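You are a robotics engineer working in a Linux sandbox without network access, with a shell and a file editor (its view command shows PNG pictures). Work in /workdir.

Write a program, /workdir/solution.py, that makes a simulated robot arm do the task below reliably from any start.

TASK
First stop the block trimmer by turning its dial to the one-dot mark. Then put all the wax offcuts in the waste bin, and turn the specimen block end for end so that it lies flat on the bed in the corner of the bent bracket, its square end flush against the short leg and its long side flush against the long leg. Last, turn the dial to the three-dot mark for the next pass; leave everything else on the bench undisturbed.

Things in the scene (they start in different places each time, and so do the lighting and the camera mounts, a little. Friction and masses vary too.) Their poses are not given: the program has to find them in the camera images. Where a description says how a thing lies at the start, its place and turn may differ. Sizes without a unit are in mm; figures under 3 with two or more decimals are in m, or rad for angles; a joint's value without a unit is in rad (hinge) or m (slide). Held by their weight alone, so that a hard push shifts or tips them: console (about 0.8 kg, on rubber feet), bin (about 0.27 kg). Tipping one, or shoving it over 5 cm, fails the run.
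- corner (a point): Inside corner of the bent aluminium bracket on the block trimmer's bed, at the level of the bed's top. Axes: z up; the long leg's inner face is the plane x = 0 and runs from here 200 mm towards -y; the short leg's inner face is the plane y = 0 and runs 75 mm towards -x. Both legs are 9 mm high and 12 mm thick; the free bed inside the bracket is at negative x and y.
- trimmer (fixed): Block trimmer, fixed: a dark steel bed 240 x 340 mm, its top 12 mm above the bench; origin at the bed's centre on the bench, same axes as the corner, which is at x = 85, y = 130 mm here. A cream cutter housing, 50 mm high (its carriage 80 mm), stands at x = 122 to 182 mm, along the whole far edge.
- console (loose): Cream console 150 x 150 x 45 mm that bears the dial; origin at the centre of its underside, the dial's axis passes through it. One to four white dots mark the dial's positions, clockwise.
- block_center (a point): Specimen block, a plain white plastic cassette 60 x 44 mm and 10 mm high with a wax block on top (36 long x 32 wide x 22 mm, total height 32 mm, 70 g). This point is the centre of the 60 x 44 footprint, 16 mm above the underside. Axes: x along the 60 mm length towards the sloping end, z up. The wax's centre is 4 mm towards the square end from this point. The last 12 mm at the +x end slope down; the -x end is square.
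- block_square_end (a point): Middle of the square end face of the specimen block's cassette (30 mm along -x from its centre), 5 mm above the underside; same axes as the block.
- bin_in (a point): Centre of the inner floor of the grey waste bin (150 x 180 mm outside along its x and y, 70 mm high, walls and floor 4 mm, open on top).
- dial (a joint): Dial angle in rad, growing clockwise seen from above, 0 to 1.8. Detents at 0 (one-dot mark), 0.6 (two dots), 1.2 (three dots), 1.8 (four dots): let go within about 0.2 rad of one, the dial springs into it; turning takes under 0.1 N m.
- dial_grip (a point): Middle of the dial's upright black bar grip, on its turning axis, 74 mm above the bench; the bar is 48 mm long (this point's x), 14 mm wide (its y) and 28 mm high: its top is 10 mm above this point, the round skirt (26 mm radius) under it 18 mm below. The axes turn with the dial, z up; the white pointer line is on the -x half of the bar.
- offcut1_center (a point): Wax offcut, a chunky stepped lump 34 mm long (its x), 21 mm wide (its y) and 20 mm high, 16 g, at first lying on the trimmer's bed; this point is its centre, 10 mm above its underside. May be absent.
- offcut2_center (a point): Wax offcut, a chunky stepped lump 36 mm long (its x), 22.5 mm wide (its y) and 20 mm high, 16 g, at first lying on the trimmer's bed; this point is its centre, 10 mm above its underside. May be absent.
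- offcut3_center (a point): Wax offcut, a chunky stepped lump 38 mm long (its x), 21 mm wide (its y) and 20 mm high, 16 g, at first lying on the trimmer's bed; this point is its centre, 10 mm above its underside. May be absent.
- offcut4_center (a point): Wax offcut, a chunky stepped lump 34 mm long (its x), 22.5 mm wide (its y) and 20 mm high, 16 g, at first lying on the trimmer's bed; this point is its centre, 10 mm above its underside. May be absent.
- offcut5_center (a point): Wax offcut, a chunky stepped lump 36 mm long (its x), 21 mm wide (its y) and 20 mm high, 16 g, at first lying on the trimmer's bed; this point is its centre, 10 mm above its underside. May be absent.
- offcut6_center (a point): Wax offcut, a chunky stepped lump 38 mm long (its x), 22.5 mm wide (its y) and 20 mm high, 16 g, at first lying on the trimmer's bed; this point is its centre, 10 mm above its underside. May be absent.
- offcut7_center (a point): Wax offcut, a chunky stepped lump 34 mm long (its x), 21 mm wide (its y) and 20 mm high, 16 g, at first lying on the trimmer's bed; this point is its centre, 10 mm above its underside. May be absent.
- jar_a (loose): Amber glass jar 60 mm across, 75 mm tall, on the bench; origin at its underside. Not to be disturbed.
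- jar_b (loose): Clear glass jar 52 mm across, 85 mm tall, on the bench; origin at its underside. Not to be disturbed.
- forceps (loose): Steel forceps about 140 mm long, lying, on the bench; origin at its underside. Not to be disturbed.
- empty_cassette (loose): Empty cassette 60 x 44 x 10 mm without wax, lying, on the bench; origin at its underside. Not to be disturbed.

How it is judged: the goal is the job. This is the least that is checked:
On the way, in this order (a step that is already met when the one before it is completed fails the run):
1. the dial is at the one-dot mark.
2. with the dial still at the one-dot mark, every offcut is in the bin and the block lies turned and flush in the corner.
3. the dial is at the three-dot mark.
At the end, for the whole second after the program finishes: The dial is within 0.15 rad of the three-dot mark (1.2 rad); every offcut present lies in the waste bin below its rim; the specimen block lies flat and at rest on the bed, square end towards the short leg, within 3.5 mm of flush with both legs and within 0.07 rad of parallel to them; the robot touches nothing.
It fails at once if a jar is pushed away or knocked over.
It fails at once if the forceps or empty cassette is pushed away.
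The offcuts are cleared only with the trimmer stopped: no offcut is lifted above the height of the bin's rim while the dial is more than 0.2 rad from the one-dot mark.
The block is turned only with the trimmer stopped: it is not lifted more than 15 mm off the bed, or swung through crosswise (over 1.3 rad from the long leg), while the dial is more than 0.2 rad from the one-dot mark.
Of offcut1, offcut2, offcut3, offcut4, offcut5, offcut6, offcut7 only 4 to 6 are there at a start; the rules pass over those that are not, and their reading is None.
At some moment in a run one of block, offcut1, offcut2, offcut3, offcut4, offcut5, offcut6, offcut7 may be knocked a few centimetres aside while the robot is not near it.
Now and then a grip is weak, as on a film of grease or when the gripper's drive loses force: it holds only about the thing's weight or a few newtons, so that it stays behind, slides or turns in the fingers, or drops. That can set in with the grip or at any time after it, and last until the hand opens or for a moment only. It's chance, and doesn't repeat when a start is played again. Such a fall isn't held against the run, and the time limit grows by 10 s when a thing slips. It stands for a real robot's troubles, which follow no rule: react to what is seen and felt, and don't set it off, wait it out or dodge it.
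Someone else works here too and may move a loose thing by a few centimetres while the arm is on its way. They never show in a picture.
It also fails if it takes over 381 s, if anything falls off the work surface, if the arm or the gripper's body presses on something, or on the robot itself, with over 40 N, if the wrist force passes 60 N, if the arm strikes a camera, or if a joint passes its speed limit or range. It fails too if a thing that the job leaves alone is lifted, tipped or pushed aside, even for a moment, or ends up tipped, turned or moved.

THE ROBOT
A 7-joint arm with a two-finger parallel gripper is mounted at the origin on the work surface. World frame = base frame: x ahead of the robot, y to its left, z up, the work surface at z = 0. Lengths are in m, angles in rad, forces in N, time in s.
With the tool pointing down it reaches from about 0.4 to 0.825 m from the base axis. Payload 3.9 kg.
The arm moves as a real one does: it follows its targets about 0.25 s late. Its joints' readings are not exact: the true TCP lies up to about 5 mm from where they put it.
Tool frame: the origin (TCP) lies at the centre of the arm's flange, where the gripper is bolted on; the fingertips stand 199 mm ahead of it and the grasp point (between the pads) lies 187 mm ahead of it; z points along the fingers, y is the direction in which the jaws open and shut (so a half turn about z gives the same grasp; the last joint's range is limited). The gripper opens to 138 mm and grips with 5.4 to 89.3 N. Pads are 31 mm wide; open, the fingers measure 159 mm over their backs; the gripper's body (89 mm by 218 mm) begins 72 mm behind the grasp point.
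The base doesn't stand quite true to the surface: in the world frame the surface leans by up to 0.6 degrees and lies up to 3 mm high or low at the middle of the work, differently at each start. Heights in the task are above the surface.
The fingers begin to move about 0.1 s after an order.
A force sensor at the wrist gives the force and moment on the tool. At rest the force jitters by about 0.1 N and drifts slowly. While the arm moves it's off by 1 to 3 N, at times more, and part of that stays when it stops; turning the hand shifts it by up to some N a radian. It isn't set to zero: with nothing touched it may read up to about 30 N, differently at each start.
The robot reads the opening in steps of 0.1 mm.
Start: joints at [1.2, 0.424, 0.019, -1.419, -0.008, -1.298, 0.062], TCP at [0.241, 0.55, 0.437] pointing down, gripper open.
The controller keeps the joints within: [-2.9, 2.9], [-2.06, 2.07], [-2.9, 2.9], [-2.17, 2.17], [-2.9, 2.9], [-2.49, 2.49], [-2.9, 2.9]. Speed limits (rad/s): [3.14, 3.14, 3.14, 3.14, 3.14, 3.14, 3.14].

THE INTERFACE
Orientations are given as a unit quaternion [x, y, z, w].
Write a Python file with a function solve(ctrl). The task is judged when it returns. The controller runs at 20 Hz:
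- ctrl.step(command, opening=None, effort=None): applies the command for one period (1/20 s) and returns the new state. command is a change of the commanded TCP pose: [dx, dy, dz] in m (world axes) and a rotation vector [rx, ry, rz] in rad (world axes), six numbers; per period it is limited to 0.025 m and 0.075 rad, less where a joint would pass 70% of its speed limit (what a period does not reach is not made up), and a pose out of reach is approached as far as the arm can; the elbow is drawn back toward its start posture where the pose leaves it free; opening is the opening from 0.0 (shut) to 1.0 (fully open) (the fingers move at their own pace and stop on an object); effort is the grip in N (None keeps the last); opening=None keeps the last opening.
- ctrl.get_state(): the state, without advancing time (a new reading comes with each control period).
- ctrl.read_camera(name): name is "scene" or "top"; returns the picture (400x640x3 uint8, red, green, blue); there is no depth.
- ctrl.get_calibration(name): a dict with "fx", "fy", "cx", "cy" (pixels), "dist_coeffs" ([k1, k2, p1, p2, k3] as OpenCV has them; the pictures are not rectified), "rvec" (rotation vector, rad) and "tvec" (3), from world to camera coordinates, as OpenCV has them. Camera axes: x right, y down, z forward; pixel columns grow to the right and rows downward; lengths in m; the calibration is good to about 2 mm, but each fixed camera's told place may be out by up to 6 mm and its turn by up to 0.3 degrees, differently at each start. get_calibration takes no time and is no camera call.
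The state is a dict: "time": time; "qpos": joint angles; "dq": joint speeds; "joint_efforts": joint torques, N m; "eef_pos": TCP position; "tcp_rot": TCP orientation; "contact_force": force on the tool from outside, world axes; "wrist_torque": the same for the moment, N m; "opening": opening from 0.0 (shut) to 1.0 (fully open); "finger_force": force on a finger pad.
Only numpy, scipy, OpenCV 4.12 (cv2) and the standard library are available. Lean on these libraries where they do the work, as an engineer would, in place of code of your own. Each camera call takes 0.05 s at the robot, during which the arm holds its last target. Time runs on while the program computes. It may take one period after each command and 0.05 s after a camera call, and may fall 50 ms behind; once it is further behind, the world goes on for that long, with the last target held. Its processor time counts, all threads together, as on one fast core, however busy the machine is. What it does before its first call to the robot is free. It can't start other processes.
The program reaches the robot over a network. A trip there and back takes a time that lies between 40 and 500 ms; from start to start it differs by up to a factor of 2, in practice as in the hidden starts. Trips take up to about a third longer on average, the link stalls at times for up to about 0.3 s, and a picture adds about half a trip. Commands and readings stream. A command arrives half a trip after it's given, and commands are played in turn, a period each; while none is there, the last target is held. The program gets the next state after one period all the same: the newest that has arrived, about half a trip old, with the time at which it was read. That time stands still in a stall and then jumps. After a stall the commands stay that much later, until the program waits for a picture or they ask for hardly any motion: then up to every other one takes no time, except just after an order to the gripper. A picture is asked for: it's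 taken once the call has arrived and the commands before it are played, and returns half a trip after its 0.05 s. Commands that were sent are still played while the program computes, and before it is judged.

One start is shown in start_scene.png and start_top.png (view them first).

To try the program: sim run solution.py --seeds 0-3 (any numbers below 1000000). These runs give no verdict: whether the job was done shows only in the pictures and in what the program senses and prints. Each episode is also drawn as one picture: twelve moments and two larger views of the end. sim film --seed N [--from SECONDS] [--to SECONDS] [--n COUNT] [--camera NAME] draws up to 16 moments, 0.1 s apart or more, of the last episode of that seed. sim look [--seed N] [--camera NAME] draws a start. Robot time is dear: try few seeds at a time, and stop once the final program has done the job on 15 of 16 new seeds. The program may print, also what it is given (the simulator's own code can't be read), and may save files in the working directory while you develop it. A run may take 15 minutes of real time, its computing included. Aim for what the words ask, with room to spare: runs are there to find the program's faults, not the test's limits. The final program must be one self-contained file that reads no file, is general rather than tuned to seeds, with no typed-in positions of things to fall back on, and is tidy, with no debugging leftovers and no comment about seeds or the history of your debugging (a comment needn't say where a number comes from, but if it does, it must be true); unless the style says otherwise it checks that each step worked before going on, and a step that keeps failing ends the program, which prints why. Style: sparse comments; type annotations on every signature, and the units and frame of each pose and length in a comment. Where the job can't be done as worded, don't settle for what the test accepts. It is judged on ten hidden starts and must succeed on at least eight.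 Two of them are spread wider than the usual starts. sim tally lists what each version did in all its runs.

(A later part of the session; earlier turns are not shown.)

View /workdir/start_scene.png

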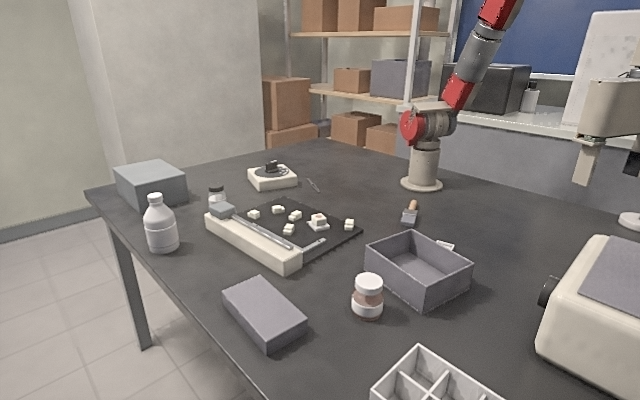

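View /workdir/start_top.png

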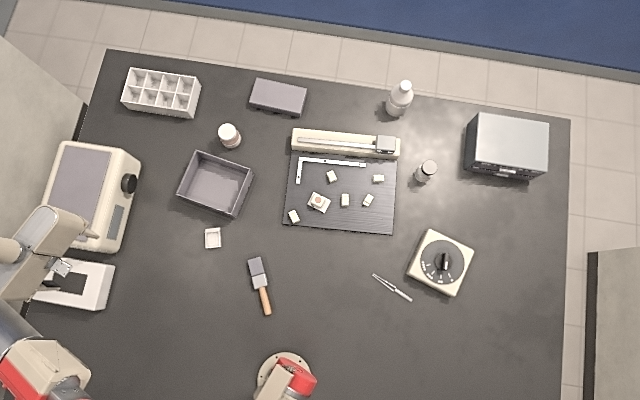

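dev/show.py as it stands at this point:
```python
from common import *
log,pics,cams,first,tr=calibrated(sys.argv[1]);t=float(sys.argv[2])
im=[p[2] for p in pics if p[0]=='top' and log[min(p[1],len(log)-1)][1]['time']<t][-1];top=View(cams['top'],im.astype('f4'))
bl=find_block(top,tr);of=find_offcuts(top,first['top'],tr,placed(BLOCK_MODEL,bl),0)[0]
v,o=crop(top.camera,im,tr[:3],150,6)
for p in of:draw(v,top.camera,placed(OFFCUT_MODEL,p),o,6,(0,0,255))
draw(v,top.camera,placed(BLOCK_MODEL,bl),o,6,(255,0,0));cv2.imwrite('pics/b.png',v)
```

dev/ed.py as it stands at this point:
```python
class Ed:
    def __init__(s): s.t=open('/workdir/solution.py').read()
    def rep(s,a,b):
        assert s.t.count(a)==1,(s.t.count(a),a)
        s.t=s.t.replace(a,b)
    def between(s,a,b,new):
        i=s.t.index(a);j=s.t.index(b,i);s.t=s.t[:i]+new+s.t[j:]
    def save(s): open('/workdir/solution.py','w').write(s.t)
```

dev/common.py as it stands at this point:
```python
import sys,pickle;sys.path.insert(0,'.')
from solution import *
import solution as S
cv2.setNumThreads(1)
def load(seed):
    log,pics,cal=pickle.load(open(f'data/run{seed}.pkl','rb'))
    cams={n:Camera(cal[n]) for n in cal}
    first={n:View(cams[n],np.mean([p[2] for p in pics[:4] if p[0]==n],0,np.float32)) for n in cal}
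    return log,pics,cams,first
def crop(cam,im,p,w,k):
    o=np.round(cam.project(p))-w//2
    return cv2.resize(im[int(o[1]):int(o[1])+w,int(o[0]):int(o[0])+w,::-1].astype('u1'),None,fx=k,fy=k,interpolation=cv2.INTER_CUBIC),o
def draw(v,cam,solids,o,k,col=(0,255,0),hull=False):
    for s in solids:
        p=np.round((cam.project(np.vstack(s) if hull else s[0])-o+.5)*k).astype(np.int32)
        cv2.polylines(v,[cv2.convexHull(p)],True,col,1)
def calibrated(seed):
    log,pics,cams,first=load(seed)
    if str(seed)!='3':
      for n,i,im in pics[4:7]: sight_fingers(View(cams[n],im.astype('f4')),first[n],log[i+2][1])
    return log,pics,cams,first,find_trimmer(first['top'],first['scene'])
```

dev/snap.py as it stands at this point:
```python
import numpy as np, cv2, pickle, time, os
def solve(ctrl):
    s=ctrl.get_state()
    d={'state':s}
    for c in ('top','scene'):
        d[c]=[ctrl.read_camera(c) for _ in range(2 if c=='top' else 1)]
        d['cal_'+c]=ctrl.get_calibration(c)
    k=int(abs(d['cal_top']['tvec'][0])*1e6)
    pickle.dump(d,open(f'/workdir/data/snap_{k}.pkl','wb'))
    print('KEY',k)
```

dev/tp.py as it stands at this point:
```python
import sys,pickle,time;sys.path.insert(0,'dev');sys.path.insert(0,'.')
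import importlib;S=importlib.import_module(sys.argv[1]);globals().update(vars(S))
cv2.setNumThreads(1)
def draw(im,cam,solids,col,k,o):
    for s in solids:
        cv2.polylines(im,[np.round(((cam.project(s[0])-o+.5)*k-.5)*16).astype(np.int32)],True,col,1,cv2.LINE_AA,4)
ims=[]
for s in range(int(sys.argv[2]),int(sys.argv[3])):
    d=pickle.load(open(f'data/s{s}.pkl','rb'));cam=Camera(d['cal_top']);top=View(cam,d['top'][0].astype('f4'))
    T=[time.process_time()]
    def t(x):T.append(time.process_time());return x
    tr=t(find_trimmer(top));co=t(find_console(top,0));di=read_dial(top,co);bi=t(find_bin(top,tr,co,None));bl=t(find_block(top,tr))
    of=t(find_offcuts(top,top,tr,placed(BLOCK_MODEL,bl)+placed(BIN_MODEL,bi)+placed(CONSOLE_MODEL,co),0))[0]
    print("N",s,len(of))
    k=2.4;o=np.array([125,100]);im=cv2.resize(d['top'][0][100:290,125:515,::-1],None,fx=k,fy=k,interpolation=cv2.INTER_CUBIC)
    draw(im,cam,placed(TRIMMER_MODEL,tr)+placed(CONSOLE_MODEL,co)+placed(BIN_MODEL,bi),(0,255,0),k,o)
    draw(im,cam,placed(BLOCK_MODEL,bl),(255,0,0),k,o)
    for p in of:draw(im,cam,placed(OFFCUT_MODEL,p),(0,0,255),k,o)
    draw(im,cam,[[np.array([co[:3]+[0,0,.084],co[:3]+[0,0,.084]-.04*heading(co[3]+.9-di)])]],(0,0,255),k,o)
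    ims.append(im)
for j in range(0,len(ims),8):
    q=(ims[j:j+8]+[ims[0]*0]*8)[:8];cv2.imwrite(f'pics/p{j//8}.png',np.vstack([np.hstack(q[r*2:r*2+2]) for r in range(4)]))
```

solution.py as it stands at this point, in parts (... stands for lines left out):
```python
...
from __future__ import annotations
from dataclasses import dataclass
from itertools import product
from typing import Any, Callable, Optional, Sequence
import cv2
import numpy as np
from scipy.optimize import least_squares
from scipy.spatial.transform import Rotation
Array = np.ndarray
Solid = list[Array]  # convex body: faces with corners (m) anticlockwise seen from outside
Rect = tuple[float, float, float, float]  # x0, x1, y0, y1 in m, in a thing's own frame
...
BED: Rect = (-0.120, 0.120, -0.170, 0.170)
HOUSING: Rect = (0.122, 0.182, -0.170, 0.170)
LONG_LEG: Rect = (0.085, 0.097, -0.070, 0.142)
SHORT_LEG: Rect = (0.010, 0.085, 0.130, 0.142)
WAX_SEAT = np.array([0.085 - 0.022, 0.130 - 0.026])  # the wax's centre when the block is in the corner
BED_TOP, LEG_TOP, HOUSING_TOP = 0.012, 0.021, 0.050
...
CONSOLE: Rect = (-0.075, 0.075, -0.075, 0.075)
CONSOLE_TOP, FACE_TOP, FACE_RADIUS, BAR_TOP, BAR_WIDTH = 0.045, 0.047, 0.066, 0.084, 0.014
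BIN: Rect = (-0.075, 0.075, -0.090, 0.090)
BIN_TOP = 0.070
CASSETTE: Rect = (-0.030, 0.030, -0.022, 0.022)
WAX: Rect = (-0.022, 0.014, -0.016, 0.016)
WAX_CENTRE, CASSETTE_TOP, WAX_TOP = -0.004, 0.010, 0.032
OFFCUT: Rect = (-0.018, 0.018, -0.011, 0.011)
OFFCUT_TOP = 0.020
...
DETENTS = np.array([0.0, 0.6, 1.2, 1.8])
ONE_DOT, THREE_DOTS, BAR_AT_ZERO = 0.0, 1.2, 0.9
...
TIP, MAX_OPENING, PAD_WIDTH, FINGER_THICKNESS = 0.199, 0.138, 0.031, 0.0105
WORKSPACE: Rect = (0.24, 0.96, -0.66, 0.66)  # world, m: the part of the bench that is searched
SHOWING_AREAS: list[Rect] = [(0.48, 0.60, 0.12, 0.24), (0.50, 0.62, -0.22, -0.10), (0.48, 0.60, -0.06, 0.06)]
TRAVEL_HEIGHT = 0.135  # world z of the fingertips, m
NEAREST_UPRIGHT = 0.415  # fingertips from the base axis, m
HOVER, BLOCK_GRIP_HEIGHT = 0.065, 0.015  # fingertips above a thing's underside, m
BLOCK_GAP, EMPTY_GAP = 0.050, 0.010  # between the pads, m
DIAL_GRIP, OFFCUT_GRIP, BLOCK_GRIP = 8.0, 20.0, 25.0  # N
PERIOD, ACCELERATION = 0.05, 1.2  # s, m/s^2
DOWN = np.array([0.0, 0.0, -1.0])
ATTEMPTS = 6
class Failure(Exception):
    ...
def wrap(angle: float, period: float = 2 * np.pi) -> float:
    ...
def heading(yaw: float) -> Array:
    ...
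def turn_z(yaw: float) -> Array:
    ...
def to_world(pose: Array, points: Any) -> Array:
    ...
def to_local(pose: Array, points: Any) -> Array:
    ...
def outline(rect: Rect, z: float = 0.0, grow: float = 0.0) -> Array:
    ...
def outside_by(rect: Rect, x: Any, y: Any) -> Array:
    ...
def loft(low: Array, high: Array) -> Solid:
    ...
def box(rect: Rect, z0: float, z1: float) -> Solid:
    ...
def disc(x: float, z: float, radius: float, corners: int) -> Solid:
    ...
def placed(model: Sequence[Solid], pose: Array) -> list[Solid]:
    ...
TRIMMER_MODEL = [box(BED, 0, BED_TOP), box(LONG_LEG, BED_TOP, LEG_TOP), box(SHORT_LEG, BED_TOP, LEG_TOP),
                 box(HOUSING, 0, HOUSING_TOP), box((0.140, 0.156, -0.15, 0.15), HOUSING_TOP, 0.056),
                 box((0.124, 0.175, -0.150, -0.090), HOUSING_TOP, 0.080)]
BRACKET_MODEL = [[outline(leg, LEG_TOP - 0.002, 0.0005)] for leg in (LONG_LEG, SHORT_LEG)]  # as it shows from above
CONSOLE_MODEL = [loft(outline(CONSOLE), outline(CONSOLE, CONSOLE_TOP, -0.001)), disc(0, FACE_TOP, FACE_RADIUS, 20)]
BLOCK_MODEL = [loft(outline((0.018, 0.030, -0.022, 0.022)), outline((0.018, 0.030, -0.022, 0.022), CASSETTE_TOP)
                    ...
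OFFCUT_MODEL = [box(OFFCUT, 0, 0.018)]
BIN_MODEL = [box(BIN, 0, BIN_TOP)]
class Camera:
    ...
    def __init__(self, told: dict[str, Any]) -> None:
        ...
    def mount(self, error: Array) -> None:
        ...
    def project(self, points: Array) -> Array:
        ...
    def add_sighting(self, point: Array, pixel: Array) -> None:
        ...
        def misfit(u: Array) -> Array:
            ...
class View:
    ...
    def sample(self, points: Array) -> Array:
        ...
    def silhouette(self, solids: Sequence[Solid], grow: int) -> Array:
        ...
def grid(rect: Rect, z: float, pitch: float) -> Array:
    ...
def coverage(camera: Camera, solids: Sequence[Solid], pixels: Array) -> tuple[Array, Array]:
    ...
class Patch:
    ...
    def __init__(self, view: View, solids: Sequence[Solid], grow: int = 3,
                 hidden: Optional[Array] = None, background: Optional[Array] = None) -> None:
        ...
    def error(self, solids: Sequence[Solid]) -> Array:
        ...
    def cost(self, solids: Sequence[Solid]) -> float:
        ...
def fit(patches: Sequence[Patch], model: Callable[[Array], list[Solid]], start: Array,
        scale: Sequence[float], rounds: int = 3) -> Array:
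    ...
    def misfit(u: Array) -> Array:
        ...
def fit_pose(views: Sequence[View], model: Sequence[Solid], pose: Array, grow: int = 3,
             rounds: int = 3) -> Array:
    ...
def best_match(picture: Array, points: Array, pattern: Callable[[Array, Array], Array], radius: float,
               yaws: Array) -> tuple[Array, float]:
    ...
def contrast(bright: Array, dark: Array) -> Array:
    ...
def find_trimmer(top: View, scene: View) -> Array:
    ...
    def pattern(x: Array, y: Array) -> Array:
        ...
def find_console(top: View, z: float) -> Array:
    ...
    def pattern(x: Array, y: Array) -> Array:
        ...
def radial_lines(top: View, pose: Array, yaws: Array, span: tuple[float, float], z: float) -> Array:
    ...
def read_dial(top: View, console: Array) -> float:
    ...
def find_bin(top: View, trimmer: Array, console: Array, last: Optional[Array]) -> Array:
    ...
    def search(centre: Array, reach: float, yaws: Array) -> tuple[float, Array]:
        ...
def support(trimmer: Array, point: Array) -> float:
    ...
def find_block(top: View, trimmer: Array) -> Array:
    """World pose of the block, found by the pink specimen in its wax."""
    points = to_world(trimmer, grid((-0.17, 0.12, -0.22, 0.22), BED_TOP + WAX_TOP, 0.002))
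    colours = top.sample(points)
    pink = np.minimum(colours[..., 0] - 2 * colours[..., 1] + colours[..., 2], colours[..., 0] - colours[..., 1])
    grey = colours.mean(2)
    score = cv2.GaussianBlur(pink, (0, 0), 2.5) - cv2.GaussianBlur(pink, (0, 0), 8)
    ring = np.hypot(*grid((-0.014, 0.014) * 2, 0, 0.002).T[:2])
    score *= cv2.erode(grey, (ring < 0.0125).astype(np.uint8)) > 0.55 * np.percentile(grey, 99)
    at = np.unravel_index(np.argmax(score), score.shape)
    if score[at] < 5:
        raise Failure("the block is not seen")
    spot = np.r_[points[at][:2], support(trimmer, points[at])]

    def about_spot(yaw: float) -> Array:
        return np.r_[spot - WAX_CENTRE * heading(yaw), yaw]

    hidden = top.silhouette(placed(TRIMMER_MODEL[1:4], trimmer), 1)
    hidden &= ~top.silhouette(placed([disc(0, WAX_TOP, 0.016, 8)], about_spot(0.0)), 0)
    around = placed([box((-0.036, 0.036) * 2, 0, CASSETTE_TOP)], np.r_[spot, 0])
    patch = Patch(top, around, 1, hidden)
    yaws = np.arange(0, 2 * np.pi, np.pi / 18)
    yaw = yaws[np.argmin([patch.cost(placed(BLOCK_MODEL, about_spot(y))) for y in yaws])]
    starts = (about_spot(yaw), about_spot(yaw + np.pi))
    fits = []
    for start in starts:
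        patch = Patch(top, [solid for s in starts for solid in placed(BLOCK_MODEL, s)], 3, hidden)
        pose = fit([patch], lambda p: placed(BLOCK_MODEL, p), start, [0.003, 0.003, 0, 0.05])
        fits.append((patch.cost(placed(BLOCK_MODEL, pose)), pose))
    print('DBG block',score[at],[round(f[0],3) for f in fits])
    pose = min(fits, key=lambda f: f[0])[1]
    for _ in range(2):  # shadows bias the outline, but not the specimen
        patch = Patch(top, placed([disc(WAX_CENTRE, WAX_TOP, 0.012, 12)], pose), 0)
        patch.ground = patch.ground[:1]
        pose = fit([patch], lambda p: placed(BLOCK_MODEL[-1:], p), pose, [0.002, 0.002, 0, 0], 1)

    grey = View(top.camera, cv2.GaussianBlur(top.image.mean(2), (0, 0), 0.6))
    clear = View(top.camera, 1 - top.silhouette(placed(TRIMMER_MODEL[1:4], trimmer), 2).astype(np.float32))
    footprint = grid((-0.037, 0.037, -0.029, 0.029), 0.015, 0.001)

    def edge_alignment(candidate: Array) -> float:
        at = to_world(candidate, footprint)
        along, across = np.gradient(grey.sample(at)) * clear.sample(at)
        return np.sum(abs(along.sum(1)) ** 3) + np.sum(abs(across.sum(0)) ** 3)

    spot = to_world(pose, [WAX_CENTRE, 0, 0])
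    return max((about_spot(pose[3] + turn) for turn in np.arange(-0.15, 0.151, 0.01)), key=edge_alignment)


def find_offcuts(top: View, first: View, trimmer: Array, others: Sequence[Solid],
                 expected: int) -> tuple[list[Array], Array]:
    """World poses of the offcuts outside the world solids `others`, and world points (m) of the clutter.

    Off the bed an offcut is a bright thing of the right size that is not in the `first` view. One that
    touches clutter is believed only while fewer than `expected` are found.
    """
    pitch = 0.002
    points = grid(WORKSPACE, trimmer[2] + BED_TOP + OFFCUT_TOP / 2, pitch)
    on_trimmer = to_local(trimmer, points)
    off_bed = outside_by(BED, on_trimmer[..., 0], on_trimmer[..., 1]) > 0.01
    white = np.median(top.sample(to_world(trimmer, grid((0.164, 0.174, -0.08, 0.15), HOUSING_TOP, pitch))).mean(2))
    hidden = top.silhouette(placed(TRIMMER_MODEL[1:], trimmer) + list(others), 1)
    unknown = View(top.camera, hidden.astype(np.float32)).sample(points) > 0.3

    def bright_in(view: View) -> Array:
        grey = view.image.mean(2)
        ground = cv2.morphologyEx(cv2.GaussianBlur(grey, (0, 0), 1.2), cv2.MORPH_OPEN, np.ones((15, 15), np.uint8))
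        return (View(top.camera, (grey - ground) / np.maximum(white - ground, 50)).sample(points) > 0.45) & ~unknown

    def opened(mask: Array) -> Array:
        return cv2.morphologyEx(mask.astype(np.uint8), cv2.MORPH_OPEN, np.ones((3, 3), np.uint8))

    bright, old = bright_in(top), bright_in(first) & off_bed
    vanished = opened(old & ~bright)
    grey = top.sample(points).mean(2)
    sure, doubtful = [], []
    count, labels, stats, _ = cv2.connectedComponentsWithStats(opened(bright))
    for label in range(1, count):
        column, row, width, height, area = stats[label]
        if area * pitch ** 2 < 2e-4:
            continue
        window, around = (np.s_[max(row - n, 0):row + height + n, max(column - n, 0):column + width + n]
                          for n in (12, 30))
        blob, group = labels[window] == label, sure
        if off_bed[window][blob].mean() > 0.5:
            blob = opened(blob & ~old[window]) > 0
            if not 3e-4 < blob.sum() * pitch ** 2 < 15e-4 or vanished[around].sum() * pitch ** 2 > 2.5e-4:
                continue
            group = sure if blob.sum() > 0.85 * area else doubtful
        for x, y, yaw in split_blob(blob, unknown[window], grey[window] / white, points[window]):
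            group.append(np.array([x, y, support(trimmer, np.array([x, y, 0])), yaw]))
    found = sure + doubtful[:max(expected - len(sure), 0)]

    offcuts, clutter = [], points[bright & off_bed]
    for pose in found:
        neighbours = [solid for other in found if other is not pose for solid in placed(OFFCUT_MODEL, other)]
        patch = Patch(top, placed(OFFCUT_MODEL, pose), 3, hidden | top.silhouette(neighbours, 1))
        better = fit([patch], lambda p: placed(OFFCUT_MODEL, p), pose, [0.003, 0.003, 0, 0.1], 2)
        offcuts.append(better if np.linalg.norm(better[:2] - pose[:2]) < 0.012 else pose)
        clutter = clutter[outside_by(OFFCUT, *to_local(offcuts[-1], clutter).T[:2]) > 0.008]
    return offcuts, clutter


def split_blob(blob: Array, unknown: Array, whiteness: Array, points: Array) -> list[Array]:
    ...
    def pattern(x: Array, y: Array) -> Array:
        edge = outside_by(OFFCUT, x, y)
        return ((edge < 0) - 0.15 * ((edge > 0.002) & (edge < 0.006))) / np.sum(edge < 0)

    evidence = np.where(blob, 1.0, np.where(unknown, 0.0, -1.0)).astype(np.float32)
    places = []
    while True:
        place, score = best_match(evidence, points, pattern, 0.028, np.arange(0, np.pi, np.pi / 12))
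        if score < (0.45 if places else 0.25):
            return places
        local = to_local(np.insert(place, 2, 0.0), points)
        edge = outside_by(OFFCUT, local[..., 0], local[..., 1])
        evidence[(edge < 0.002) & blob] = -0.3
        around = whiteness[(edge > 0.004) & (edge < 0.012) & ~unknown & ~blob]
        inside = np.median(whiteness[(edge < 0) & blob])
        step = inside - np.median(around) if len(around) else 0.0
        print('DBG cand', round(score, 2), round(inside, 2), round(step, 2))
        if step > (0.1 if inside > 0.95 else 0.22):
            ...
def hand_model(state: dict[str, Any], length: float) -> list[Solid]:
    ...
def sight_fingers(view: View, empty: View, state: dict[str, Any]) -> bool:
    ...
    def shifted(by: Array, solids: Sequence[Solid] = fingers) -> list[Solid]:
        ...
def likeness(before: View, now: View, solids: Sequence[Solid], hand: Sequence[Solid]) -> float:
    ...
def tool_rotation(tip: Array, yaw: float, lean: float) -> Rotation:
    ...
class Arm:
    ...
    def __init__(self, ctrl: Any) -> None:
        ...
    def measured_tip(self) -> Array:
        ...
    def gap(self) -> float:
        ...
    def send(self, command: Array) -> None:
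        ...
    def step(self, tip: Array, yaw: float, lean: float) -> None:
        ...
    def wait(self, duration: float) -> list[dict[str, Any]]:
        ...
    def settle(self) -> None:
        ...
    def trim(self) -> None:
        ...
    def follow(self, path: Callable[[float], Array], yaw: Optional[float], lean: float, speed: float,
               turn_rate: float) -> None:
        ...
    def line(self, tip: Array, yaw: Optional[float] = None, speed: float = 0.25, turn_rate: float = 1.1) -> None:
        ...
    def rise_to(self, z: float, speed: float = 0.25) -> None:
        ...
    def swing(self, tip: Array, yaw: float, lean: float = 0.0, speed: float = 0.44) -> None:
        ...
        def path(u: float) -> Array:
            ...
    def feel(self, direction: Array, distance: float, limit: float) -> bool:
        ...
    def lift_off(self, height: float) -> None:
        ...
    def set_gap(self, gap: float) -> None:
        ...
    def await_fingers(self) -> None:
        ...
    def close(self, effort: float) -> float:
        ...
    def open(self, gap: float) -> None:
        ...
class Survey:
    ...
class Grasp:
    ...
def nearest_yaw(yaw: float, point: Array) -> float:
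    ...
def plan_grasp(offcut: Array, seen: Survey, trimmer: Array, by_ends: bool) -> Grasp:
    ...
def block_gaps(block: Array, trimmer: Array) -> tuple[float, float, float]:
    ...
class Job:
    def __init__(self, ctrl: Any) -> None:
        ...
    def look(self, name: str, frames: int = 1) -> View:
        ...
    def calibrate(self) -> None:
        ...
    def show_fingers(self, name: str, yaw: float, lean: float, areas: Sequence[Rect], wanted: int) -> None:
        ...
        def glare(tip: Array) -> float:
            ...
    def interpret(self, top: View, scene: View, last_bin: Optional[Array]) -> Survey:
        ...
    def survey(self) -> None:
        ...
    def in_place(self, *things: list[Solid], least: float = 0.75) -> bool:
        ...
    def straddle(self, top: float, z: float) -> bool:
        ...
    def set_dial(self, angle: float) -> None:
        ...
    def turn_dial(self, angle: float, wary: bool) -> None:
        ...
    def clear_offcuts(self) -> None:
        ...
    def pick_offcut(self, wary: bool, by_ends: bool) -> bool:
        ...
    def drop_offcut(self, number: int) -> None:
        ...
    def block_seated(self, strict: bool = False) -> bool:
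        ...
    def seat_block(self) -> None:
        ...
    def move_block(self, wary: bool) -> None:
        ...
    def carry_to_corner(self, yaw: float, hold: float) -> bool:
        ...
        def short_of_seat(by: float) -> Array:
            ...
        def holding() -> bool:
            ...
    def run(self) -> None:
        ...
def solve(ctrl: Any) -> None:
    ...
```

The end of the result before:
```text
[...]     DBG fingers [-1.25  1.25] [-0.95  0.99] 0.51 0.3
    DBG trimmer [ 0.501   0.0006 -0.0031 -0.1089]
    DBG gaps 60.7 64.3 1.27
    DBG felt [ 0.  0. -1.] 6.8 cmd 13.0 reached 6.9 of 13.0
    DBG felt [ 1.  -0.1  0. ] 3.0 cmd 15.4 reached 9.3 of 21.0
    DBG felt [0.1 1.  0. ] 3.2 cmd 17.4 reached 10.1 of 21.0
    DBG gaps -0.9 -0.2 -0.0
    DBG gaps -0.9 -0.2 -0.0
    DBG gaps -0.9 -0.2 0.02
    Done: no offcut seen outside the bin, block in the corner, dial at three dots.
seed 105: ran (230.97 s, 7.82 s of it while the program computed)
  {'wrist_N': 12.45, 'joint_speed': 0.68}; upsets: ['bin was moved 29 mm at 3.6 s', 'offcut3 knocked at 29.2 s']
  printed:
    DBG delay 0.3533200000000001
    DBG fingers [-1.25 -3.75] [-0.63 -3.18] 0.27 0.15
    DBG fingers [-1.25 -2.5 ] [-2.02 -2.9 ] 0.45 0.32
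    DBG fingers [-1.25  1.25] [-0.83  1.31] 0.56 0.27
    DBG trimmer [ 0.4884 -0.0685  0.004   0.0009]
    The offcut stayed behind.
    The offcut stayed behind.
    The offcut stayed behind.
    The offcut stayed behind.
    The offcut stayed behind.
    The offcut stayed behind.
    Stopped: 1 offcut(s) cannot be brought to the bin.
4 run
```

```bash
cd /workdir; grep -E "cand|grasp|trim |gap |likeness|survey" data/log_100,102,104,105 | tail -42 | sed 's/survey console.*block/sv/; s/np.float64//'; python3 dev/show.py 105 200 > /dev/null
```

View /workdir/pics/b.png

```text
    DBG grasp Grasp(tip=array([ 0.54561687, -0.19005914,  0.02295179]), yaw=(0.8950764037015733), gap=0.044, merit=0.007799999999999998) [ 0.546 -0.19   0.016  0.895]
    DBG trim [ 0.2 -0.6  1.7] [-0.002 -0.002 -0.   ] [-0.22  0.54 -0.08 -1.67  0.05 -0.93 -1.22] 118.5
    DBG likeness [1.   0.99]
    DBG gap 0.020763192324465767
    DBG trim [ 0.1 -0.2 -0.9] [-0.001  0.001  0.   ] [ 0.63  0.61  0.16 -1.37 -0.1  -1.16 -0.77] 130.1
    DBG likeness [0.94]
    DBG cand 0.39 0.88 0.08
    DBG cand 0.5 0.77 0.25
    DBG sv [ 0.4437 -0.008   0.016   4.0328] offcuts 1 1
    DBG grasp Grasp(tip=array([0.57375897, 0.08596293, 0.02795179]), yaw=(0.07329726058319141), gap=0.044, merit=0.003799999999999998) [0.574 0.086 0.016 0.073]
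    DBG trim [ 0.2 -0.4 -0.6] [ 0.001  0.001 -0.   ] [ 0.3   0.55 -0.13 -1.66  0.08 -0.94  0.06] 140.6
    DBG likeness [1.   0.97]
    DBG cand 0.39 0.88 0.09
    DBG cand 0.58 0.76 0.25
    DBG sv [ 0.4437 -0.008   0.016   4.0333] offcuts 1 1
    DBG grasp Grasp(tip=array([0.57395706, 0.08619948, 0.02795179]), yaw=(0.06244801310803094), gap=0.044, merit=0.003799999999999998) [0.574 0.086 0.016 0.062]
    DBG trim [ 0.  -0.3  2. ] [ 0.002 -0.003 -0.   ] [ 0.27  0.55 -0.09 -1.66  0.06 -0.93  0.09] 156.3
    DBG likeness [1.   0.99]
    DBG cand 0.39 0.88 0.09
    DBG cand 0.5 0.77 0.25
    DBG sv [ 0.4487 -0.0019  0.016   0.8883] offcuts 1 1
    DBG grasp Grasp(tip=array([0.5737182 , 0.0859806 , 0.02795179]), yaw=(0.07158083700821344), gap=0.044, merit=0.003799999999999998) [0.574 0.086 0.016 0.072]
    DBG trim [ 0.  -0.2  1.3] [ 0.001 -0.002 -0.   ] [ 0.27  0.55 -0.09 -1.67  0.06 -0.93  0.09] 171.8
    DBG likeness [1.   0.99]
    DBG cand 0.39 0.88 0.09
    DBG cand 0.59 0.76 0.24
    DBG sv [ 0.4487 -0.0019  0.016   0.8862] offcuts 1 1
    DBG grasp Grasp(tip=array([0.57374003, 0.08588481, 0.02795179]), yaw=(0.07802158589212166), gap=0.044, merit=0.003799999999999998) [0.574 0.086 0.016 0.078]
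    DBG trim [ 0.2 -0.1 -1.4] [-0.     0.002 -0.   ] [ 0.26  0.54 -0.07 -1.67  0.05 -0.93  0.09] 188.3
    DBG cand 0.39 0.88 0.08
    DBG cand 0.5 0.77 0.25
    DBG sv [ 0.4487 -0.0019  0.016   0.8855] offcuts 1 1
    DBG grasp Grasp(tip=array([0.57404773, 0.08646255, 0.02795179]), yaw=(0.04810689699995799), gap=0.044, merit=0.003799999999999998) [0.574 0.086 0.016 0.048]
    DBG trim [-0.  -0.1  1.4] [ 0.001 -0.002 -0.   ] [ 0.27  0.55 -0.09 -1.66  0.06 -0.93  0.11] 203.2
    DBG cand 0.39 0.88 0.09
    DBG cand 0.53 0.77 0.25
    DBG sv [ 0.4487 -0.0019  0.016   0.8872] offcuts 1 1
    DBG grasp Grasp(tip=array([0.57399778, 0.08646208, 0.02795179]), yaw=(0.05015969992423175), gap=0.044, merit=0.003799999999999998) [0.574 0.086 0.016 0.05 ]
    DBG trim [ 0.1 -0.  -1.3] [-0.     0.002 -0.   ] [ 0.26  0.54 -0.08 -1.67  0.05 -0.93  0.11] 218.8
    DBG cand 0.39 0.88 0.09
    DBG cand 0.53 0.77 0.25
    DBG sv [ 0.4487 -0.0019  0.016   0.8864] offcuts 1 1
```

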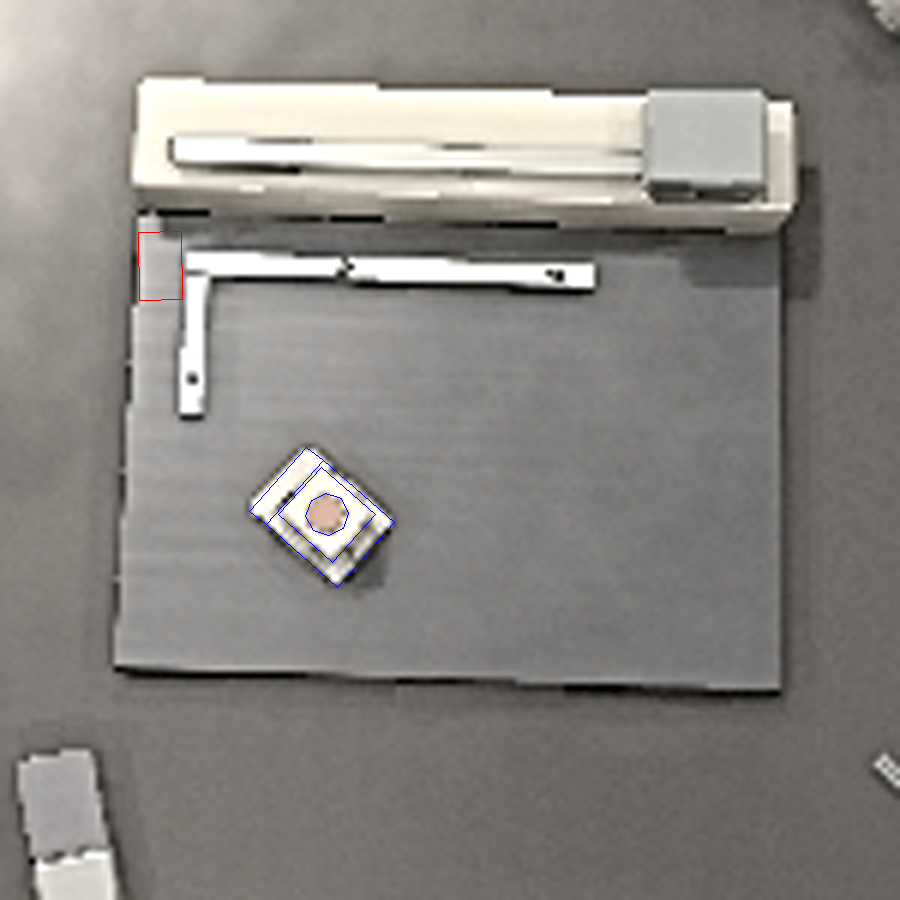

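```bash
cd /workdir; sim run dev/snap.py --seeds 30-89 > data/log; python3 - <<'E'
import re,os,pickle,numpy as np
t=open('data/log').read()
for s,k in re.findall(r'seed (\d+):.*?KEY (\d+)',t,re.S): os.rename(f'data/snap_{k}.pkl',f'data/s{s}.pkl')
for s in (102,105):
    log=pickle.load(open(f'data/run{s}.pkl','rb'))[0]
    D=np.array([abs(x['dq']) for c,x in log]);T=np.array([x['time'] for c,x in log]);Q=np.array([x['qpos'] for c,x in log])
    i=np.nonzero(D.max(1)>1.8)[0];print(s,T[i].round(1)[::3],D[i].argmax(1)[::3],Q[i][::3].round(1),Q.min(0).round(2),Q.max(0).round(2))
import sys;sys.path.insert(0,'dev')
from ed import Ed
e=Ed()
e.between("    starts = (about_spot(yaw)","    for _ in range(2):  # shadows",'''    pose = about_spot(yaw)
''')
e.rep("np.arange(0, 2 * np.pi, np.pi / 18)","np.arange(0, 2 * np.pi, np.pi / 24)")
e.between("    spot = to_world(pose, [WAX_CENTRE, 0, 0])","def find_offcuts",'''    def end_edges(candidate: Array) -> float:
        """How much darker it gets past the two ends; the sloping end lies farther from the wax."""
        total = 0.0
        for x, outwards in ((CASSETTE[0], -1), (CASSETTE[1], 1)):
            near, far = (to_world(candidate, grid((x + d - 0.0005, x + d + 0.0005, -0.02, 0.02), 0.005, 0.001))
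                         for d in (-0.003 * outwards, 0.003 * outwards))
            total += np.mean((grey.sample(near) - grey.sample(far)) * clear.sample(near) * clear.sample(far))
        return total

    spot = to_world(pose, [WAX_CENTRE, 0, 0])
    yaw = max((about_spot(yaw + turn) for turn in np.arange(-0.2, 0.201, 0.01)), key=edge_alignment)[3]
    print('DBG block', round(float(score[at]), 1), [round(float(end_edges(about_spot(yaw + k * np.pi / 2)))) for k in range(4)])
    return max((about_spot(yaw + k * np.pi / 2) for k in range(4)), key=end_edges)


''')
e.rep("if step > (0.1 if inside > 0.95 else 0.22):","if inside + 2 * step > 1.4:")
e.save()
E
cat > dev/batch.py <<'E'
from common import *
import io,contextlib,multiprocessing as mp
def one(s):
    d=pickle.load(open(f'data/s{s}.pkl','rb'));top=View(Camera(d['cal_top']),d['top'][0].astype('f4'));sc=View(Camera(d['cal_scene']),d['scene'][0].astype('f4'))
    f=io.StringIO()
    with contextlib.redirect_stdout(f):
        tr=find_trimmer(top,sc);co=find_console(top,tr[2]);di=read_dial(top,co);bi=find_bin(top,tr,co,None);bl=find_block(top,tr)
        of=find_offcuts(top,top,tr,placed(BLOCK_MODEL,bl)+placed(BIN_MODEL,bi)+placed(CONSOLE_MODEL,co),0)[0]
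    L=f.getvalue().split('\n');c=sorted(round(float(l.split()[3])+2*float(l.split()[4]),2) for l in L if 'cand' in l)
    g=lambda k:[l[4:] for l in L if k in l][0]
    v,o=crop(top.camera,d['top'][0],tr[:3]+[.02,0,0],126,3)
    for p in of:draw(v,top.camera,placed(OFFCUT_MODEL,p),o,3,(0,0,255))
    draw(v,top.camera,placed(BLOCK_MODEL[:1],bl),o,3,(255,0,0));draw(v,top.camera,placed(BRACKET_MODEL,tr),o,3);cv2.putText(v,str(s),(5,60),0,.7,(0,255,255),2)
    return f"{s} n={len(of)} {c[:2]} {g('block')} {g('dial')} {g('bin')[:9]} cy={co[3]:.2f} z={tr[2]*1e3:.0f}",v[40:346]
R=mp.Pool(4).map(one,range(90))
for r in R:print(r[0])
for j in range(3):cv2.imwrite(f'pics/p{j}.png',np.vstack([np.hstack([r[1] for r in R[j*30+k*5:j*30+k*5+5]]) for k in range(6)]))
E
OMP_NUM_THREADS=1 OPENBLAS_NUM_THREADS=1 python3 dev/batch.py
cat > dev/ends.py <<'E'
from common import *
for seed in (3,9,13,16,20,22,23,28,100,101,102,103,104,105):
    log,pics,cams,first,tr=calibrated(seed);T=[p[2] for p in pics if p[0]=='top']
    for im in (T[0],T[-1]):
        bl=find_block(View(cams['top'],im.astype('f4')),tr);print('E',seed,np.round(block_gaps(bl,tr),4))
E
python3 dev/ends.py | grep -E "^E|block" | paste - - - -
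```

```text
102 [21.4 21.6 21.8] [6 6 6] [[-0.1  0.4 -0.2 -2.  -0.6 -0.5  1.3]
 [-0.3  0.3 -0.1 -2.  -0.5 -0.5  1. ]
 [-0.4  0.3  0.  -2.  -0.3 -0.6  0.7]] [-0.83  0.31 -0.66 -2.02 -0.79 -1.47 -1.7 ] [ 1.2   0.97  0.45 -1.22  0.21 -0.5   2.32]
105 [22.4 22.6 22.7 22.7] [6 6 6 6] [[-0.   0.4 -0.3 -2.1 -0.7 -0.4  1.4]
 [-0.2  0.3 -0.2 -2.1 -0.6 -0.4  1.1]
 [-0.4  0.3 -0.  -2.  -0.5 -0.4  0.9]
 [-0.4  0.3 -0.  -2.  -0.5 -0.4  0.9]] [-0.92  0.26 -0.69 -2.09 -0.85 -1.39 -1.35] [ 1.22  0.83  0.39 -1.36  0.25 -0.43  2.4 ]
0 n=6 [2.18, 2.25] block 14.2 [234, 45, -16, 20] dial 1.18 147 bin 1.34  cy=-0.10 z=12
1 n=6 [2.06, 2.07] block 16.9 [196, 76, -17, -18] dial 1.23 140 bin 1.51  cy=-0.55 z=-10
2 n=6 [2.42, 2.43] block 14.2 [278, 51, -41, 32] dial 1.78 157 bin 1.57  cy=-0.17 z=0
3 n=5 [2.0, 2.03] block 13.6 [227, 93, -17, -6] dial 0.6 128 bin 1.56  cy=-0.39 z=1
4 n=4 [2.09, 2.14] block 14.7 [203, 46, -13, 12] dial 1.2 130 bin 1.3 [ cy=-0.22 z=0
5 n=6 [2.43, 2.45] block 13.8 [267, 56, -15, 15] dial 1.18 125 bin 1.51  cy=0.18 z=-3
6 n=6 [2.17, 2.18] block 13.2 [230, 94, -15, 5] dial 1.81 132 bin 1.43  cy=0.18 z=-3
7 n=5 [1.93, 1.96] block 12.6 [199, 16, -29, 10] dial 0.6 138 bin 1.55  cy=0.17 z=8
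8 n=5 [2.2, 2.22] block 15.5 [250, 73, -32, 42] dial 0.9 148 bin 1.52  cy=-0.18 z=-5
9 n=4 [2.36, 2.38] block 13.8 [202, 51, -5, 18] dial 1.2 130 bin 1.42  cy=0.34 z=0
10 n=4 [2.09, 2.16] block 12.9 [217, 33, -25, 16] dial 0.56 127 bin 1.34  cy=-0.36 z=-2
11 n=6 [2.08, 2.08] block 14.3 [230, 54, -18, -7] dial 0.64 130 bin 1.54  cy=-0.29 z=-5
12 n=4 [2.11, 2.15] block 14.6 [206, 82, -19, -24] dial 1.19 101 bin 1.52  cy=0.01 z=-2
13 n=4 [1.99, 2.18] block 11.5 [169, 60, -14, -5] dial 1.81 155 bin 1.49  cy=-0.14 z=4
14 n=5 [1.8, 1.83] block 13.8 [191, 30, -7, 10] dial 0.64 128 bin 1.5 [ cy=-0.31 z=-2
15 n=6 [1.92, 1.95] block 12.9 [176, 21, -22, 8] dial 1.79 130 bin 1.54  cy=0.23 z=-4
16 n=4 [2.16, 2.17] block 12.3 [240, 15, -17, 36] dial 1.14 91 bin 1.36  cy=-0.04 z=-9
17 n=4 [2.26, 2.28] block 15.8 [234, 83, -15, 2] dial 0.58 124 bin 1.46  cy=0.43 z=-9
18 n=5 [2.19, 2.22] block 12.7 [227, 48, -19, 35] dial 0.59 128 bin 1.44  cy=-0.11 z=-2
19 n=6 [2.1, 2.13] block 13.6 [212, 38, -11, 17] dial 1.17 135 bin 1.54  cy=-0.14 z=3
20 n=6 [2.06, 2.06] block 14.7 [206, 67, -37, 17] dial 1.21 144 bin 1.41  cy=0.51 z=2
21 n=5 [1.16, 1.91] block 10.1 [137, 33, -15, -21] dial 0.6 117 bin 1.42  cy=-0.07 z=7
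22 n=6 [1.78, 1.85] block 14.0 [175, 67, -24, -10] dial 1.21 125 bin 1.56  cy=0.17 z=1
23 n=4 [1.77, 1.88] block 12.3 [213, 27, -19, 13] dial 1.19 141 bin 1.5 [ cy=-0.26 z=5
24 n=6 [2.32, 2.36] block 13.9 [238, 42, -38, 26] dial 1.79 176 bin 1.53  cy=-0.20 z=-4
25 n=4 [1.78, 1.96] block 14.9 [185, 63, -1, 0] dial 0.56 114 bin 1.53  cy=0.11 z=-4
26 n=6 [2.06, 2.12] block 13.2 [209, 56, -22, 8] dial 1.2 140 bin 1.32  cy=-0.45 z=-14
27 n=4 [1.92, 1.94] block 11.8 [206, 73, -27, -33] dial 0.6 142 bin 1.37  cy=-0.53 z=5
28 n=4 [2.2, 2.21] block 14.6 [214, 42, -14, 28] dial 0.6 129 bin 1.55  cy=0.30 z=1
29 n=4 [2.09, 2.11] block 14.1 [169, 23, -13, 0] dial 1.22 140 bin 1.61  cy=0.11 z=-2
30 n=5 [2.18, 2.19] block 14.7 [191, 91, -9, -18] dial 1.19 126 bin 1.52  cy=0.21 z=-5
31 n=5 [2.09, 2.09] block 11.1 [225, 50, -23, -1] dial 1.2 141 bin 1.48  cy=-0.68 z=8
32 n=5 [2.06, 2.14] block 11.6 [131, 8, -21, -7] dial 1.19 90 bin 1.49  cy=0.44 z=7
33 n=4 [2.09, 2.23] block 12.4 [204, 77, -19, 5] dial 0.58 143 bin 1.39  cy=0.21 z=-2
34 n=5 [1.96, 2.13] block 13.1 [181, 50, -6, 17] dial 1.18 142 bin 1.5 [ cy=0.03 z=-4
35 n=5 [2.02, 2.04] block 13.1 [196, 87, -21, -8] dial 1.22 115 bin 1.45  cy=0.02 z=3
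36 n=5 [1.67, 1.78] block 13.6 [185, 43, -34, -18] dial 1.81 124 bin 1.28  cy=-0.11 z=3
37 n=4 [2.49, 2.5] block 13.7 [276, 64, -12, 20] dial 1.8 160 bin 1.47  cy=-0.47 z=-5
38 n=4 [2.21, 2.21] block 14.6 [227, 77, -12, -14] dial 0.6 137 bin 1.53  cy=0.57 z=7
39 n=6 [1.71, 1.82] block 15.4 [202, 34, -33, 16] dial 1.18 136 bin 1.6 [ cy=0.11 z=-3
40 n=5 [2.16, 2.22] block 15.7 [236, 81, -15, 3] dial 1.82 132 bin 1.4 [ cy=-0.39 z=-12
41 n=6 [1.48, 1.51] block 11.4 [110, 7, -16, 9] dial 1.82 142 bin 1.42  cy=0.02 z=6
42 n=6 [1.85, 1.85] block 13.3 [163, 81, -10, -16] dial 1.18 119 bin 1.45  cy=0.07 z=6
43 n=4 [2.15, 2.17] block 12.3 [205, 69, -19, -2] dial 1.2 146 bin 1.37  cy=-0.30 z=0
44 n=4 [2.28, 2.36] block 14.7 [267, 82, -21, 7] dial 1.2 160 bin 1.61  cy=-0.63 z=-2
45 n=4 [2.3, 2.32] block 12.7 [239, 72, -31, 1] dial 1.8 139 bin 1.45  cy=0.32 z=7
46 n=5 [2.04, 2.05] block 13.9 [216, 72, -12, -12] dial 0.64 124 bin 1.33  cy=-0.32 z=-4
47 n=5 [1.31, 1.63] block 12.9 [203, 12, -56, 7] dial 1.19 125 bin 1.57  cy=0.06 z=5
48 n=4 [2.13, 2.22] block 13.4 [175, 64, -11, -5] dial 1.2 101 bin 1.5 [ cy=-0.27 z=-4
49 n=4 [2.11, 2.16] block 14.8 [205, 27, -33, 46] dial 1.15 126 bin 1.52  cy=0.05 z=4
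50 n=5 [2.08, 2.13] block 13.0 [205, 24, -36, 17] dial 1.82 107 bin 1.5 [ cy=-0.15 z=-8
51 n=5 [2.16, 2.21] block 12.4 [204, 38, -5, 2] dial 1.18 143 bin 1.36  cy=0.13 z=2
52 n=6 [2.13, 2.23] block 13.9 [238, 79, -31, -15] dial 1.8 118 bin 1.38  cy=-0.67 z=-0
53 n=5 [2.17, 2.19] block 13.1 [191, 53, -7, 4] dial 1.8 145 bin 1.52  cy=0.11 z=-8
54 n=6 [1.86, 1.92] block 14.4 [194, 73, -18, 2] dial 1.21 129 bin 1.32  cy=-0.45 z=6
55 n=5 [2.16, 2.2] block 12.4 [193, 82, -13, 0] dial 1.21 136 bin 1.27  cy=0.35 z=-11
56 n=6 [2.11, 2.16] block 14.0 [221, 74, -23, -11] dial 1.79 146 bin 1.43  cy=-0.16 z=-3
57 n=5 [2.29, 2.34] block 15.2 [229, 64, -14, -2] dial 1.83 138 bin 1.17  cy=0.00 z=7
58 n=4 [1.98, 2.01] block 13.8 [212, 49, -25, 17] dial 0.6 125 bin 1.33  cy=-0.12 z=0
59 n=4 [1.84, 1.95] block 13.4 [203, 28, -26, -2] dial 0.63 140 bin 1.55  cy=0.19 z=10
60 n=5 [1.9, 1.95] block 12.9 [179, 27, -29, -3] dial 1.8 113 bin 1.31  cy=-0.15 z=3
61 n=6 [1.77, 1.77] block 14.3 [192, 61, -26, -18] dial 0.61 148 bin 1.47  cy=0.27 z=2
62 n=5 [2.28, 2.3] block 15.3 [242, 95, -20, -2] dial 1.22 133 bin 1.42  cy=0.11 z=-7
63 n=6 [1.72, 1.82] block 13.9 [150, 50, -11, -2] dial 1.82 118 bin 1.49  cy=0.22 z=-0
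64 n=6 [2.21, 2.21] block 13.7 [241, 70, -23, 5] dial 1.83 139 bin 1.26  cy=0.07 z=-1
65 n=4 [2.11, 2.18] block 14.0 [209, 42, -8, 11] dial 0.62 128 bin 1.56  cy=-0.24 z=-1
66 n=5 [1.96, 2.05] block 13.0 [241, 85, -35, -20] dial 0.6 134 bin 1.24  cy=-0.11 z=-2
67 n=4 [2.19, 2.21] block 13.6 [209, 62, -31, 11] dial 1.17 152 bin 1.46  cy=0.17 z=2
68 n=4 [2.11, 2.13] block 12.2 [185, 91, -7, -17] dial 0.87 113 bin 1.29  cy=0.05 z=8
69 n=6 [2.22, 2.23] block 12.3 [229, 39, -11, 18] dial 1.16 124 bin 1.46  cy=0.20 z=-0
70 n=5 [1.91, 1.93] block 13.5 [177, 58, -25, 24] dial 1.79 107 bin 1.26  cy=-0.19 z=-4
71 n=5 [2.0, 2.02] block 9.6 [175, 59, -11, -7] dial 0.61 105 bin 1.38  cy=-0.23 z=-6
72 n=6 [2.01, 2.02] block 14.6 [185, 29, -8, 18] dial 0.59 126 bin 1.53  cy=-0.41 z=7
73 n=6 [1.98, 2.03] block 15.2 [185, 53, -29, -21] dial 1.18 135 bin 1.61  cy=-0.32 z=1
74 n=5 [1.88, 2.0] block 15.3 [179, 71, -46, -18] dial 1.27 117 bin 1.47  cy=0.07 z=-0
75 n=6 [1.69, 1.7] block 9.3 [165, 60, -13, -18] dial 1.18 132 bin 1.49  cy=-0.34 z=2
76 n=6 [1.99, 2.02] block 14.4 [231, 51, -22, 21] dial 0.6 152 bin 1.53  cy=0.11 z=1
77 n=6 [2.17, 2.24] block 14.7 [227, 32, -31, 28] dial 1.22 157 bin 1.4 [ cy=-0.42 z=-5
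78 n=5 [2.08, 2.22] block 15.0 [226, 70, -42, -4] dial 1.8 172 bin 1.48  cy=-0.22 z=7
79 n=6 [1.92, 1.96] block 12.7 [202, 37, -12, 22] dial 0.6 141 bin 1.4 [ cy=-0.51 z=-8
80 n=5 [2.09, 2.15] block 13.0 [196, 91, -12, -31] dial 1.17 140 bin 1.49  cy=0.41 z=0
81 n=5 [1.89, 1.89] block 13.9 [190, 55, -17, -1] dial 0.61 118 bin 1.46  cy=-0.27 z=-1
82 n=4 [2.15, 2.17] block 13.3 [212, 40, -24, 11] dial 1.2 128 bin 1.48  cy=-0.27 z=-3
83 n=5 [1.98, 2.0] block 13.0 [201, 48, -14, -8] dial 1.16 133 bin 1.37  cy=-0.35 z=9
84 n=4 [1.84, 1.95] block 12.7 [189, 30, -21, 11] dial 1.21 146 bin 1.59  cy=0.42 z=-0
85 n=4 [1.7, 1.83] block 13.3 [185, 56, -12, -5] dial 0.56 120 bin 1.42  cy=0.26 z=-7
86 n=5 [2.16, 2.19] block 13.4 [212, 64, -41, 4] dial 0.59 116 bin 1.16  cy=-0.11 z=-8
87 n=5 [2.22, 2.31] block 12.6 [231, 67, -25, 14] dial 0.95 126 bin 1.41  cy=-0.08 z=-7
88 n=5 [1.87, 2.01] block 12.6 [185, 84, -7, -8] dial 1.78 139 bin 1.44  cy=0.05 z=-1
89 n=4 [2.28, 2.32] block 13.9 [227, 91, -41, 0] dial 1.22 153 bin 1.57  cy=-0.05 z=3
DBG block 13.6 [227, 94, -17, -6]	E 3 [ 0.0892  0.0495 -2.2734]	DBG block 13.0 [57, -5, -8, -12]	E 3 [ 0.0003  0.001  -0.0181]
DBG block 14.1 [200, 56, -5, 21]	E 9 [0.1165 0.0124 0.669 ]	DBG block 14.5 [82, 83, -8, -12]	E 9 [-1.0000e-03  2.0000e-04  1.5853e+00]
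DBG block 11.8 [168, 62, -13, -5]	E 13 [ 0.1018  0.0765 -0.3734]	DBG block 12.2 [59, 49, -1, -10]	E 13 [-0.0007  0.0007  0.0193]
DBG block 12.3 [245, 18, -17, 26]	E 16 [ 0.0852  0.0908 -2.1501]	DBG block 13.0 [90, 58, -11, -11]	E 16 [-0.0003 -0.0004 -0.0048]
DBG block 14.7 [209, 67, -36, 15]	E 20 [ 0.1248  0.0505 -0.4771]	DBG block 14.8 [89, 80, -6, -14]	E 20 [-0.0005 -0.0001 -0.0235]
DBG block 14.0 [175, 70, -25, -10]	E 22 [ 9.9200e-02 -4.0000e-04 -2.8462e+00]	DBG block 13.0 [47, 16, -11, -12]	E 22 [-0.0008  0.0007  0.0127]
DBG block 12.2 [213, 32, -20, 16]	E 23 [ 0.0708  0.0542 -0.5873]	DBG block 12.5 [76, 53, -8, -41]	E 23 [-0.0001 -0.0002  0.0263]
DBG block 14.3 [215, 41, -15, 24]	E 28 [ 0.0678  0.1204 -0.8309]	DBG block 14.0 [83, 29, -11, -15]	E 28 [-0.0003 -0.0003  0.0145]
DBG block 13.6 [171, 50, -16, 6]	E 100 [0.126 0.057 1.009]	DBG block 13.1 [73, 62, -3, -9]	E 100 [-0.001  -0.0001  0.0018]
DBG block 15.8 [223, 85, -31, 8]	E 101 [0.1061 0.0715 0.0213]	DBG block 15.5 [108, 90, -13, -13]	E 101 [ 0.     -0.0006 -0.0187]
DBG block 14.9 [160, 47, -15, -10]	E 102 [0.1288 0.1235 1.3968]	DBG block 13.5 [81, 43, -6, -10]	E 102 [-0.0007  0.0001  0.0269]
DBG block 15.0 [213, 20, -24, 11]	E 103 [0.1245 0.042  3.0201]	DBG block 15.4 [87, 95, -1, -12]	E 103 [-1.1000e-03  1.4000e-03  1.5702e+00]
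DBG block 14.4 [220, 48, -30, -6]	E 104 [0.104  0.0566 1.3274]	DBG block 14.7 [81, 71, -7, -10]	E 104 [-0.0009 -0.0002  0.0084]
DBG block 15.3 [181, 47, -38, -24]	E 105 [0.1052 0.0398 2.4562]	DBG block 12.3 [179, 30, -58, -27]	E 105 [0.1052 0.0404 2.4562]
```

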